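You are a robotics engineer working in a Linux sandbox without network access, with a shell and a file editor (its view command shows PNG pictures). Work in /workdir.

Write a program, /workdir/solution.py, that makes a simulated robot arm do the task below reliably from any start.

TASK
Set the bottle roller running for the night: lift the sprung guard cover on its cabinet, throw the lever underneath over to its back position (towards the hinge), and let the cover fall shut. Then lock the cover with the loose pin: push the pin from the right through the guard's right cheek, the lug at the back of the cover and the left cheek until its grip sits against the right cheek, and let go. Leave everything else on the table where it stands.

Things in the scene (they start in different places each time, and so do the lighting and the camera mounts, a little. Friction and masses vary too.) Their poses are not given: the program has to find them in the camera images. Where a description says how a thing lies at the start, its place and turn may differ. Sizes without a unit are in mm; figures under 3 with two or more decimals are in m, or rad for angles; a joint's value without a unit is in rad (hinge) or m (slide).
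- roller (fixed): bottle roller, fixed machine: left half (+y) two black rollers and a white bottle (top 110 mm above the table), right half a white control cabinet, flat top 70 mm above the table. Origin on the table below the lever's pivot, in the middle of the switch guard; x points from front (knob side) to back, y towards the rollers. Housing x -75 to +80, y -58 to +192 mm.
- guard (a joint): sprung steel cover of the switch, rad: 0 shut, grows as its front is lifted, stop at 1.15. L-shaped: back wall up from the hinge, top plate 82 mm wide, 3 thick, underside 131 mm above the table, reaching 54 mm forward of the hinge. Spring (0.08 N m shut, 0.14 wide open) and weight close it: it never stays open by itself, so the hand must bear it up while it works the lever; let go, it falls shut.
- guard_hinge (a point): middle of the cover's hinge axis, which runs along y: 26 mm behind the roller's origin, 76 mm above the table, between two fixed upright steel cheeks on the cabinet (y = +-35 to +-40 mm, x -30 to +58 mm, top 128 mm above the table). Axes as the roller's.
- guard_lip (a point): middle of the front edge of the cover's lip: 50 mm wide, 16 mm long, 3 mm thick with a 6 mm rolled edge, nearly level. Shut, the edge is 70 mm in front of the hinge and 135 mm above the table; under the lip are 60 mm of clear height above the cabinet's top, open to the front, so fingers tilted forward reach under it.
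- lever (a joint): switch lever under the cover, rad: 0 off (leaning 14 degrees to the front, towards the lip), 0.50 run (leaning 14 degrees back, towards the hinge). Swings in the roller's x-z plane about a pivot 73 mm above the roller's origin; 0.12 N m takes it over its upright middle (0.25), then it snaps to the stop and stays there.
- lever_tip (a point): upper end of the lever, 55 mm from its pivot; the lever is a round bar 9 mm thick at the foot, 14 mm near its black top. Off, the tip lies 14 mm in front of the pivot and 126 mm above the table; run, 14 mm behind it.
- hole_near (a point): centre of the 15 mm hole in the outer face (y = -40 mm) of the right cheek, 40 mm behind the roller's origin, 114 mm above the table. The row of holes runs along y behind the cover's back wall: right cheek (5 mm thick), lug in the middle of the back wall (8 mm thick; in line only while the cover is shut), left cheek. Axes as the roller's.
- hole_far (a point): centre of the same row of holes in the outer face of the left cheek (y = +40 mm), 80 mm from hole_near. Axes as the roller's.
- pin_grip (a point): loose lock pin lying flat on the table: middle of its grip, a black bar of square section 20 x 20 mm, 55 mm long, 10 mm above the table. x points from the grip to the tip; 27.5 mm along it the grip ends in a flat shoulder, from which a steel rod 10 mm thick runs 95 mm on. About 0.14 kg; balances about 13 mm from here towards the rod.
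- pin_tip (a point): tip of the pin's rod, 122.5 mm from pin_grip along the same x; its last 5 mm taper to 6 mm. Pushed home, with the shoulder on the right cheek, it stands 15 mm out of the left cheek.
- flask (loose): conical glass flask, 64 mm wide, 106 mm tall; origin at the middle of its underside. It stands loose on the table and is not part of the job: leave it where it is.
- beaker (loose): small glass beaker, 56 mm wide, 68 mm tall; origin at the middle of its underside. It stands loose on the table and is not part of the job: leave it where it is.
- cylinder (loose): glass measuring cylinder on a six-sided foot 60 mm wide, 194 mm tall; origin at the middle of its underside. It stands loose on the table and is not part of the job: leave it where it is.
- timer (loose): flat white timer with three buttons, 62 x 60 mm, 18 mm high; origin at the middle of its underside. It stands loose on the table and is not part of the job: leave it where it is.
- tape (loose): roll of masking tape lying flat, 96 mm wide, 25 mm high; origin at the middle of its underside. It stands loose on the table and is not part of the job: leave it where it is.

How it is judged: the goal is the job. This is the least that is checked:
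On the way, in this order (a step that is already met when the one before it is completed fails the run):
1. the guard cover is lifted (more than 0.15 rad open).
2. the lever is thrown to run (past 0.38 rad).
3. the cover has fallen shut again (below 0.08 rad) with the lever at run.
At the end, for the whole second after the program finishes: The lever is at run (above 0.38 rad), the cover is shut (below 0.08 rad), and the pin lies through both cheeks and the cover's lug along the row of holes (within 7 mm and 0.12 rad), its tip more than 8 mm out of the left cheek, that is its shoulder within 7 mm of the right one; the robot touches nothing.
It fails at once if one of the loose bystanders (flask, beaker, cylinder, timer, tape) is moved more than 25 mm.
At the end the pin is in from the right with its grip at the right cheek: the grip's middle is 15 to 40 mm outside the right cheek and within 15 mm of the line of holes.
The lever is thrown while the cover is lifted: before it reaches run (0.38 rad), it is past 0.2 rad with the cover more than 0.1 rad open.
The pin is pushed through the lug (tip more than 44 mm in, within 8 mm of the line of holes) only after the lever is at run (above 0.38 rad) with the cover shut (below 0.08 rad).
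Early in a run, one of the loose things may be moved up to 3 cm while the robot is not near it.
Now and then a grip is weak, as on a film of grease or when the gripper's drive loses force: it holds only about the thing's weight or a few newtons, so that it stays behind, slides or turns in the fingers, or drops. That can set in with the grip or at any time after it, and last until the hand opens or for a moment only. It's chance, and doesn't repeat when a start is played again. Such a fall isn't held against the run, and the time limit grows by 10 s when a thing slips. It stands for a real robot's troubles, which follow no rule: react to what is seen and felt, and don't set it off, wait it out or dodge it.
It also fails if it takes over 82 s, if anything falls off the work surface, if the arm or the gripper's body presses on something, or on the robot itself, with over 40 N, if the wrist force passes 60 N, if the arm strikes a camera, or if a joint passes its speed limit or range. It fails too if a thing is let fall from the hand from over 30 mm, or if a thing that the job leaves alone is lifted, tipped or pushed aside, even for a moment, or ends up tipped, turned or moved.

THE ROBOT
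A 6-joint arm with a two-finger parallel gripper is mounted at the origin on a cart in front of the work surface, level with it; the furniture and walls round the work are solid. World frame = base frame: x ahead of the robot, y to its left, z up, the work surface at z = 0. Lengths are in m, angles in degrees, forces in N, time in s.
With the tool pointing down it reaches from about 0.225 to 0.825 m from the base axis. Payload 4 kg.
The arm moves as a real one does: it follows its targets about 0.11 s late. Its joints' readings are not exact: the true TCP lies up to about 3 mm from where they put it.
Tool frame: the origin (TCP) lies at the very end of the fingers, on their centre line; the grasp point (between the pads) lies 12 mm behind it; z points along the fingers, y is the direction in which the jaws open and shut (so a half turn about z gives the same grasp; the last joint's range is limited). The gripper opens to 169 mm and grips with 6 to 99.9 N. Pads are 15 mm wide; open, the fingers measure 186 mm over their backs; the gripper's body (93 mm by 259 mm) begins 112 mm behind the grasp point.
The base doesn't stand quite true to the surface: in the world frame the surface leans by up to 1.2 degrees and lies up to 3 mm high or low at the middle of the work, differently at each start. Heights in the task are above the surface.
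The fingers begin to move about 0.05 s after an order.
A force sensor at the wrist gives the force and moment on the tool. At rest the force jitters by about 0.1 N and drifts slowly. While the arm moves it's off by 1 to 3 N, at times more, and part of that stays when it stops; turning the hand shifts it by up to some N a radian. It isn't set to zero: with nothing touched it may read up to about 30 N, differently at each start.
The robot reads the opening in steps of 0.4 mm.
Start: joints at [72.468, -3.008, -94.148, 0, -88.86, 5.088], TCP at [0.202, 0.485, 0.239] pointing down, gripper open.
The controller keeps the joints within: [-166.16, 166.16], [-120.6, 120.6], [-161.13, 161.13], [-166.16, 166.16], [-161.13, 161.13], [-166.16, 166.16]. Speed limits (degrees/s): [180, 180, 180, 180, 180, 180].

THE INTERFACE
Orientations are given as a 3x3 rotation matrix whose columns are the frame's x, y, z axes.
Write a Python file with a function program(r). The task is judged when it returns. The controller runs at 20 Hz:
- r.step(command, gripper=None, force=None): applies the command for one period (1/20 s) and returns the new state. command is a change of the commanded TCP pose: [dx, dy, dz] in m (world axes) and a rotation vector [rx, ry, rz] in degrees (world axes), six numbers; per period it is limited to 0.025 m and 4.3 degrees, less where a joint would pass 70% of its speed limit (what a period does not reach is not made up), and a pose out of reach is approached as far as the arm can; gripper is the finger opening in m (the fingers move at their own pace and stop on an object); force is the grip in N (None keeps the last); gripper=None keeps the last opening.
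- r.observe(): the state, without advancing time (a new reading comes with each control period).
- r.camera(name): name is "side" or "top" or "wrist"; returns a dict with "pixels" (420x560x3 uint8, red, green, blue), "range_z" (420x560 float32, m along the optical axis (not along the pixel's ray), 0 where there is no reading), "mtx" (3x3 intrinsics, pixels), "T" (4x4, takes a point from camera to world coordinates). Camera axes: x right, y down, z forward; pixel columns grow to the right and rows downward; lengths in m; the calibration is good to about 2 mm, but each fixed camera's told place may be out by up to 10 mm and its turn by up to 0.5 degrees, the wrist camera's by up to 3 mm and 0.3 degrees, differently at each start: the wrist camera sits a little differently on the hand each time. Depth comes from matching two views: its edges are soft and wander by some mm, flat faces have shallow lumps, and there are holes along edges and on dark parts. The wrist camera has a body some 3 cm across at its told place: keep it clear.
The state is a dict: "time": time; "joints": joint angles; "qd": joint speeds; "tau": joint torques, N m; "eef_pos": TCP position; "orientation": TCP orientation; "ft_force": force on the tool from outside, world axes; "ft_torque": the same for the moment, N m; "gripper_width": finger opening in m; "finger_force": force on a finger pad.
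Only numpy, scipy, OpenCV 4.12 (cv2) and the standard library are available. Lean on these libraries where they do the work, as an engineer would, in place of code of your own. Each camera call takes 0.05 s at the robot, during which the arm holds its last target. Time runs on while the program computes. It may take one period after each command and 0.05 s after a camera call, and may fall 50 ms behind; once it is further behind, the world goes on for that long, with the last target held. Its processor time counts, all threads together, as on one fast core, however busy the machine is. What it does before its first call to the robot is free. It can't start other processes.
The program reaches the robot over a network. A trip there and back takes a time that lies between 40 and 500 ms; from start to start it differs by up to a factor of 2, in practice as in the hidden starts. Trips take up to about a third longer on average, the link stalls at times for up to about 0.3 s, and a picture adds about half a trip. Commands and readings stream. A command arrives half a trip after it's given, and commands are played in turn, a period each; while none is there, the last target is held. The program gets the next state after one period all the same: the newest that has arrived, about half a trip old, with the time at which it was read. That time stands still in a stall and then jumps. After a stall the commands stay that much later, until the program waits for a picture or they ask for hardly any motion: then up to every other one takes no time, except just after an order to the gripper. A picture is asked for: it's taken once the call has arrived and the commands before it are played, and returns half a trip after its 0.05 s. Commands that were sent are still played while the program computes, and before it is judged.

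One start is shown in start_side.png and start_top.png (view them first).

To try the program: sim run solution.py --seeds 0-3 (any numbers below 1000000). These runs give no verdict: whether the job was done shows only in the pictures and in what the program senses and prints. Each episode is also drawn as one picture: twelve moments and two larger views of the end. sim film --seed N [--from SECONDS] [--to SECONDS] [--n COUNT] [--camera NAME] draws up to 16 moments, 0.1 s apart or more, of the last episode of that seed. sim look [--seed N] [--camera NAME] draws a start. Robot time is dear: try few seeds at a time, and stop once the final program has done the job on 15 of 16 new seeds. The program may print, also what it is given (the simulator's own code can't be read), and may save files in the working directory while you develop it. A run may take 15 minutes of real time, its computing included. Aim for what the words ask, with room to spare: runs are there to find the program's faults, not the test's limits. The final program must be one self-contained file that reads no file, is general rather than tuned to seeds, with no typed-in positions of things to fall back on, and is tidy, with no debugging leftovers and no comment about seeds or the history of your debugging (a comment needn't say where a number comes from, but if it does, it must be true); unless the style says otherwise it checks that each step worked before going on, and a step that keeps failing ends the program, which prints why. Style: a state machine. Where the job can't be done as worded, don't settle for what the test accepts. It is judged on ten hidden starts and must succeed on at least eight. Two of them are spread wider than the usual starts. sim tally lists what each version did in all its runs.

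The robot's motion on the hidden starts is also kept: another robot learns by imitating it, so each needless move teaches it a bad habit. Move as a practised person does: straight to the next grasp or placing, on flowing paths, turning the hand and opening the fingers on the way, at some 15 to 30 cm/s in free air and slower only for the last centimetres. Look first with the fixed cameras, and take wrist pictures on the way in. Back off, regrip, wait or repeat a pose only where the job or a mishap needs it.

View /workdir/start_side.png

View /workdir/start_top.png

```bash
cd /workdir; ls -la; sim --help; sim run --help; sim film --help; sim look --help; nproc; python3 -c "import numpy, scipy, cv2; print(numpy.__version__, scipy.__version__)"; python3 -c "import matplotlib"
```

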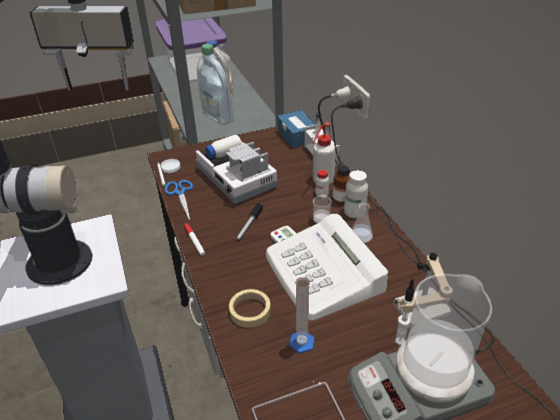

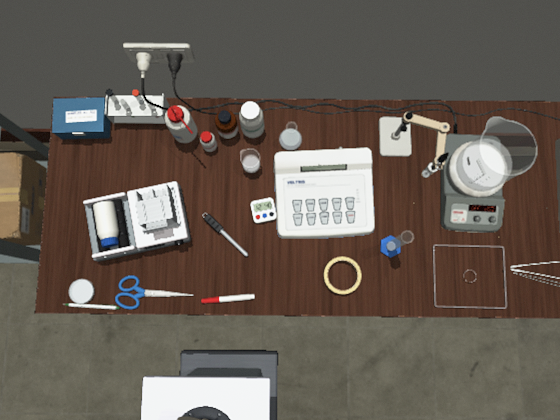

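```text
total 620
drwxr-xr-x  3 agent agent   4096 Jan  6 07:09 .
drwxr-xr-x 23 root  root    4096 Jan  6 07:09 ..
drwxr-xr-x  2 agent agent   4096 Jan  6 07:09 pics
-rw-r--r--  1 agent agent 292573 Jan  1  1970 start_side.png
-rw-r--r--  1 agent agent 327247 Jan  1  1970 start_top.png
usage: sim [-h] {run,look,film,tally} ...

positional arguments:
  {run,look,film,tally}

options:
  -h, --help            show this help message and exit
usage: sim run [-h] [--seeds SEEDS] [--film] program

positional arguments:
  program

options:
  -h, --help     show this help message and exit
  --seeds SEEDS
  --film
usage: sim film [-h] [--seed SEED] [--from START] [--to STOP] [--n N]
                [--camera CAMERA]

options:
  -h, --help       show this help message and exit
  --seed SEED
  --from START
  --to STOP
  --n N
  --camera CAMERA
usage: sim look [-h] [--seed SEED] [--camera CAMERA]

options:
  -h, --help       show this help message and exit
  --seed SEED
  --camera CAMERA
4
2.3.5 1.16.1
Traceback (most recent call last):
  File "<string>", line 1, in <module>
    import matplotlib
ModuleNotFoundError: No module named 'matplotlib'
```

```bash
cd /workdir; for s in 0 1 2 3 4 5; do sim look --seed $s --camera top; done; sim look --seed 0 --camera wrist; sim look --seed 0; sim tally; ls pics
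```

```text
picture: /workdir/pics/look_1.png
picture: /workdir/pics/look_2.png
picture: /workdir/pics/look_3.png
picture: /workdir/pics/look_4.png
picture: /workdir/pics/look_5.png
picture: /workdir/pics/look_6.png
picture: /workdir/pics/look_7.png
picture: /workdir/pics/look_8.png
no runs yet
look_1.png
look_2.png
look_3.png
look_4.png
look_5.png
look_6.png
look_7.png
look_8.png
```

```bash
cd /workdir; python3 -c "
import cv2,numpy as np
im=[cv2.imread(f'pics/look_{i}.png') for i in range(1,9)]
print([i.shape for i in im])
cv2.imwrite('m.png',np.vstack([np.hstack(im[0:3]),np.hstack(im[3:6])]))"
```

View /workdir/m.png

View /workdir/pics/look_7.png

View /workdir/pics/look_8.png

```text
[(420, 560, 3), (420, 560, 3), (420, 560, 3), (420, 560, 3), (420, 560, 3), (420, 560, 3), (420, 560, 3), (420, 560, 3)]
```

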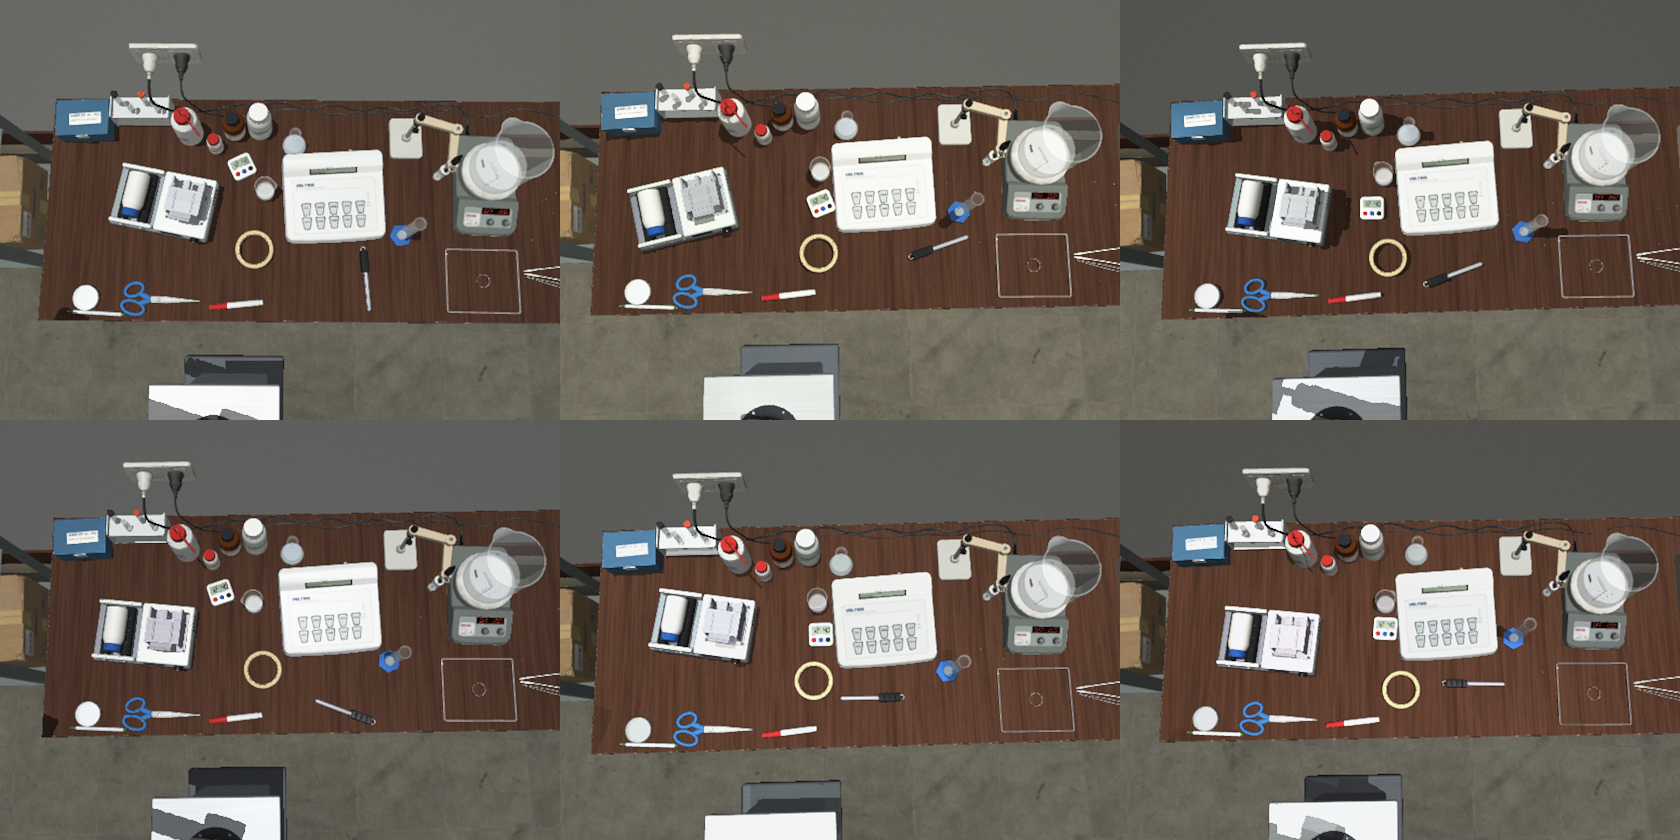

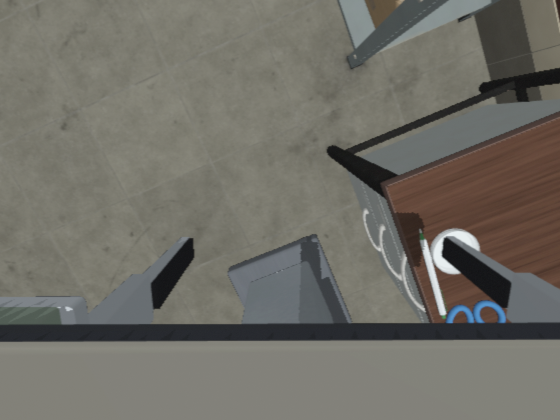

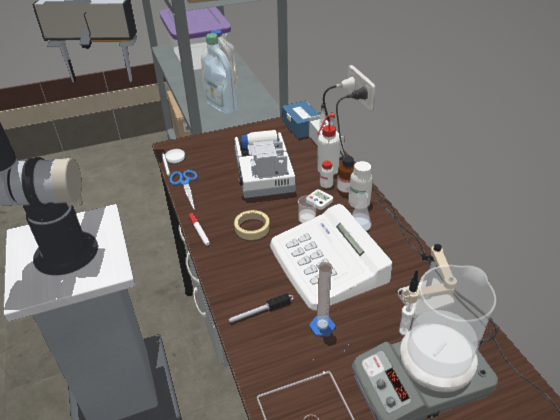

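```bash
cd /workdir; mkdir -p dev data; cat > dev/e1.py <<'E'
import numpy as np, pickle, time
from scipy.spatial.transform import Rotation as Ro
def program(r):
    log=[];pics={}
    s=r.observe(); print(s)
    for n in ('top','side','wrist'):
        pics[n]=r.camera(n); print(n,r.observe()['time'],pics[n]['mtx'],pics[n]['T'])
    P=np.array(s['eef_pos']);R=np.array(s['orientation'])
    def go(p,Rn,T,g=None):
        nonlocal P,R
        n=int(T*20);rv=Ro.from_matrix(Rn@R.T).as_rotvec(degrees=True);d=np.array(p)-P;u0=0
        for i in range(1,n+1):
            t=i/n;u=t*t*(3-2*t)
            s=r.step(np.r_[d*(u-u0),rv*(u-u0)],gripper=g);u0=u;log.append((s,P+d*u))
        P=np.array(p);R=Rn
        for i in range(14): s=r.step(np.zeros(6));log.append((s,P))
        print(s['time'],s['eef_pos'],P,s['joints'],s['ft_force'],s['gripper_width'])
    R0=R.copy()
    Rz=lambda a:Ro.from_euler('z',a,degrees=True).as_matrix()
    Ry=lambda a:Ro.from_euler('y',a,degrees=True).as_matrix()
    yaw=np.degrees(np.arctan2(R0[1,0],R0[0,0]));print('yaw',yaw)
    D=Rz(-yaw)@R0
    base=0 if abs(yaw)<90 else 180
    go([.48,.10,.28],Rz(base)@D,2.5);pics['a']=r.camera('wrist');pics['as']=r.observe()
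    go([.42,.10,.20],Ry(-45)@Rz(base)@D,2.0,0.0);pics['b']=r.camera('wrist');pics['bs']=r.observe();pics['bside']=r.camera('side');pics['btop']=r.camera('top')
    go([.50,-.08,.24],Ro.from_euler('x',35,degrees=True).as_matrix()@Rz(base+60)@D,2.5,0.05);pics['c']=r.camera('wrist');pics['cs']=r.observe()
    go([.42,-.38,.26],Rz(base-20)@D,2.5,0.06);pics['d']=r.camera('wrist');pics['ds']=r.observe();pics['dside']=r.camera('side')
    pickle.dump((pics,log),open('/workdir/data/e1.pkl','wb'))
E
sim run dev/e1.py --seeds 0
```

```text
seed 0: ran (16.58 s)
  peaks (forces smoothed over 0.04 s; joint_speed as a share of its limit): {'wrist_N': 3.08, 'joint_speed': 0.7}
  printed:
    {'time': 0.0, 'joints': array([ 72.55164877,  -3.00953965, -94.27141026,   0.20079718,
           -88.76297979,   5.08176562]), 'qd': array([ 0.03418245, -0.02238663, -0.05112052, -0.03192227, -0.05106654,
            0.01117867]), 'tau': array([  0.22122034, -24.88293752,  22.18116109,  -1.39611578,
            -0.04755564,   0.10279192]), 'eef_pos': array([0.1998234 , 0.48511624, 0.23716843]), 'orientation': array([[ 3.83238301e-01,  9.23642975e-01, -3.47254134e-03],
           [ 9.23649205e-01, -3.83238491e-01,  6.36948808e-04],
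           [-7.42498213e-04, -3.45151323e-03, -9.99993768e-01]]), 'ft_force': array([ 2.30660722,  4.24831476, -7.1041267 ]), 'ft_torque': array([ 0.10162794, -0.13332281, -0.04612203]), 'finger_force': 0.0, 'gripper_width': 0.16915000000000002}
    top 0.2167 [[548.10475277   0.         276.87694934]
     [  0.         548.10475277 212.09360748]
     [  0.           0.           1.        ]] [[-2.50969799e-04 -9.84478198e-01  1.75506737e-01  3.37518110e-01]
     [-9.99958584e-01  1.84377262e-03  8.91244732e-03 -1.64737097e-01]
     [-9.09770459e-03 -1.75497231e-01 -9.84437887e-01  1.40216446e+00]
     [ 0.00000000e+00  0.00000000e+00  0.00000000e+00  1.00000000e+00]]
    side 0.5417 [[517.94120115   0.         285.44238149]
     [  0.         517.94120115 210.6929555 ]
     [  0.           0.           1.        ]] [[ 0.93145014 -0.24970289  0.26466792  0.19898417]
     [-0.36288728 -0.58408281  0.72605792 -1.12826862]
     [-0.02671078 -0.77233137 -0.63465801  0.93568259]
     [ 0.          0.          0.          1.        ]]
    wrist 0.825 [[344.53310924   0.         285.04542401]
     [  0.         344.53310924 206.49863123]
     [  0.           0.           1.        ]] [[ 0.92339456 -0.37221173 -0.0938132   0.21175136]
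     [-0.38382689 -0.89813848 -0.2145325   0.56806881]
     [-0.00440573  0.23410617 -0.97220106  0.46133805]
     [ 0.          0.          0.          1.        ]]
    yaw 67.46557813976916
    4.0167 [0.48181986 0.10047298 0.28133349] [0.48 0.1  0.28] [ 1.72207392e+01 -7.52031086e+00 -9.38429821e+01 -1.99151743e-02
     -9.36828912e+01  1.71535929e+01] [ 8.17600269 -1.6669692  -7.2788497 ] 0.16915000000000002
    7.0583 [0.42213004 0.09917113 0.20187511] [0.42 0.1  0.2 ] [  46.51654188  -64.92414714 -150.52405057  -34.68430782  -64.44887159
       53.47591783] [ 6.70004044 -1.73084664 -1.3776127 ] 0.000398
    11.1167 [ 0.50109851 -0.07869251  0.24008949] [ 0.5  -0.08  0.24] [ -27.35073686    5.99277205  -89.32130223   31.18543735 -100.39271795
      -85.51099531] [ 3.20170241  3.45814053 -3.05394442] 0.050148000000000005
    14.6333 [ 0.4211127  -0.37901898  0.2606543 ] [ 0.42 -0.38  0.26] [-37.02891067   2.65008115 -86.20779852  -0.35772519 -90.94279663
     -16.55172335] [ 8.5564769  -4.98744347 -7.24277363] 0.060098000000000006
seed 0 drawn, picture: /workdir/pics/film_1_0.png
1 run
```

```bash
cd /workdir; cat > dev/v1.py <<'E'
import pickle,cv2,numpy as np
p,log=pickle.load(open('data/e1.pkl','rb'))
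def dv(z,lo,hi):
    v=cv2.applyColorMap((np.clip((z-lo)/(hi-lo),0,1)*255).astype(np.uint8),cv2.COLORMAP_TURBO);v[z==0]=0;return v
rows=[]
for k in 'abcd':
    rows.append(np.hstack([p[k]['pixels'][...,::-1],dv(p[k]['range_z'],.15,.55)]))
    s=p[k+'s'];H=np.eye(4);H[:3,:3]=s['orientation'];H[:3,3]=s['eef_pos'];print(np.round(np.linalg.inv(H)@p[k]['T'],4))
cv2.imwrite('m.png',np.hstack([np.vstack(rows[:2]),np.vstack(rows[2:])]))
cv2.imwrite('m2.png',np.vstack([np.hstack([p['top']['pixels'][...,::-1],dv(p['top']['range_z'],1.1,1.5)]),np.hstack([p['bside']['pixels'][...,::-1],p['dside']['pixels'][...,::-1]])]))
for s,P in log[:70:3]: print(s['time'],np.round(s['eef_pos']-P,4),np.round(s['ft_force'],2))
E
python3 dev/v1.py
```

View /workdir/m.png

View /workdir/m2.png

View /workdir/pics/film_1_0.png

```text
[[ 1.000e-04 -9.724e-01 -2.334e-01  8.090e-02]
 [ 1.000e+00  4.000e-04 -9.000e-04 -2.190e-02]
 [ 9.000e-04 -2.334e-01  9.724e-01 -2.241e-01]
 [ 0.000e+00  0.000e+00  0.000e+00  1.000e+00]]
[[-3.000e-04 -9.724e-01 -2.331e-01  8.100e-02]
 [ 1.000e+00  1.000e-04 -1.700e-03 -2.170e-02]
 [ 1.600e-03 -2.331e-01  9.724e-01 -2.243e-01]
 [ 0.000e+00  0.000e+00  0.000e+00  1.000e+00]]
[[-1.000e-04 -9.722e-01 -2.340e-01  8.120e-02]
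 [ 1.000e+00  2.000e-04 -1.100e-03 -2.160e-02]
 [ 1.100e-03 -2.340e-01  9.722e-01 -2.240e-01]
 [ 0.000e+00  0.000e+00  0.000e+00  1.000e+00]]
[[-7.000e-04 -9.724e-01 -2.334e-01  8.100e-02]
 [ 1.000e+00 -4.000e-04 -1.200e-03 -2.160e-02]
 [ 1.000e-03 -2.334e-01  9.724e-01 -2.241e-01]
 [ 0.000e+00  0.000e+00  0.000e+00  1.000e+00]]
0.875 [-0.0003  0.0005 -0.    ] [ 2.34  4.37 -7.04]
1.0417 [-0.0051  0.007  -0.0008] [ 2.26  4.2  -6.93]
1.1833 [-0.0141  0.0201 -0.0013] [ 2.09  4.92 -7.03]
1.3417 [-0.0216  0.0315 -0.0019] [ 1.65  5.16 -8.12]
1.5 [-0.0273  0.0398 -0.0029] [ 2.74  5.58 -7.31]
1.6167 [-0.0362  0.0523 -0.0044] [ 2.62  5.22 -6.64]
1.8 [-0.0372  0.0534 -0.0044] [ 4.83  3.25 -7.48]
1.9167 [-0.0489  0.0706 -0.0063] [ 5.97  4.34 -6.71]
2.1 [-0.0468  0.0675 -0.0059] [ 4.54  3.52 -6.31]
2.25 [-0.0476  0.0686 -0.0059] [ 6.1   2.81 -6.16]
2.4 [-0.0469  0.0677 -0.0058] [ 6.4   1.95 -7.96]
2.5333 [-0.0493  0.0688 -0.0077] [ 4.27  1.27 -7.21]
2.6917 [-0.0454  0.0621 -0.0069] [ 6.82  0.88 -7.4 ]
2.8417 [-0.0402  0.0547 -0.006 ] [ 7.77 -0.02 -6.99]
2.9833 [-0.0343  0.046  -0.005 ] [ 8.71 -2.66 -6.65]
3.15 [-0.0242  0.0318 -0.0035] [ 8.87 -1.14 -7.54]
3.2667 [-0.0176  0.0224 -0.0024] [ 9.06 -1.86 -6.48]
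3.425 [-0.0059  0.0075 -0.0003] [ 8.43 -2.32 -6.77]
3.5917 [ 0.0008 -0.0001  0.001 ] [ 8.72 -2.02 -7.25]
3.7333 [ 0.0019 -0.0009  0.0012] [ 8.59 -1.96 -7.51]
3.8833 [0.0019 0.0001 0.0013] [ 8.69 -2.19 -7.34]
4.0167 [0.0018 0.0005 0.0013] [ 8.18 -1.67 -7.28]
4.5083 [ 0.0031 -0.0006  0.0026] [ 8.55 -1.92 -7.41]
4.6667 [ 0.0057 -0.0006  0.0062] [ 8.5  -2.   -7.45]
```

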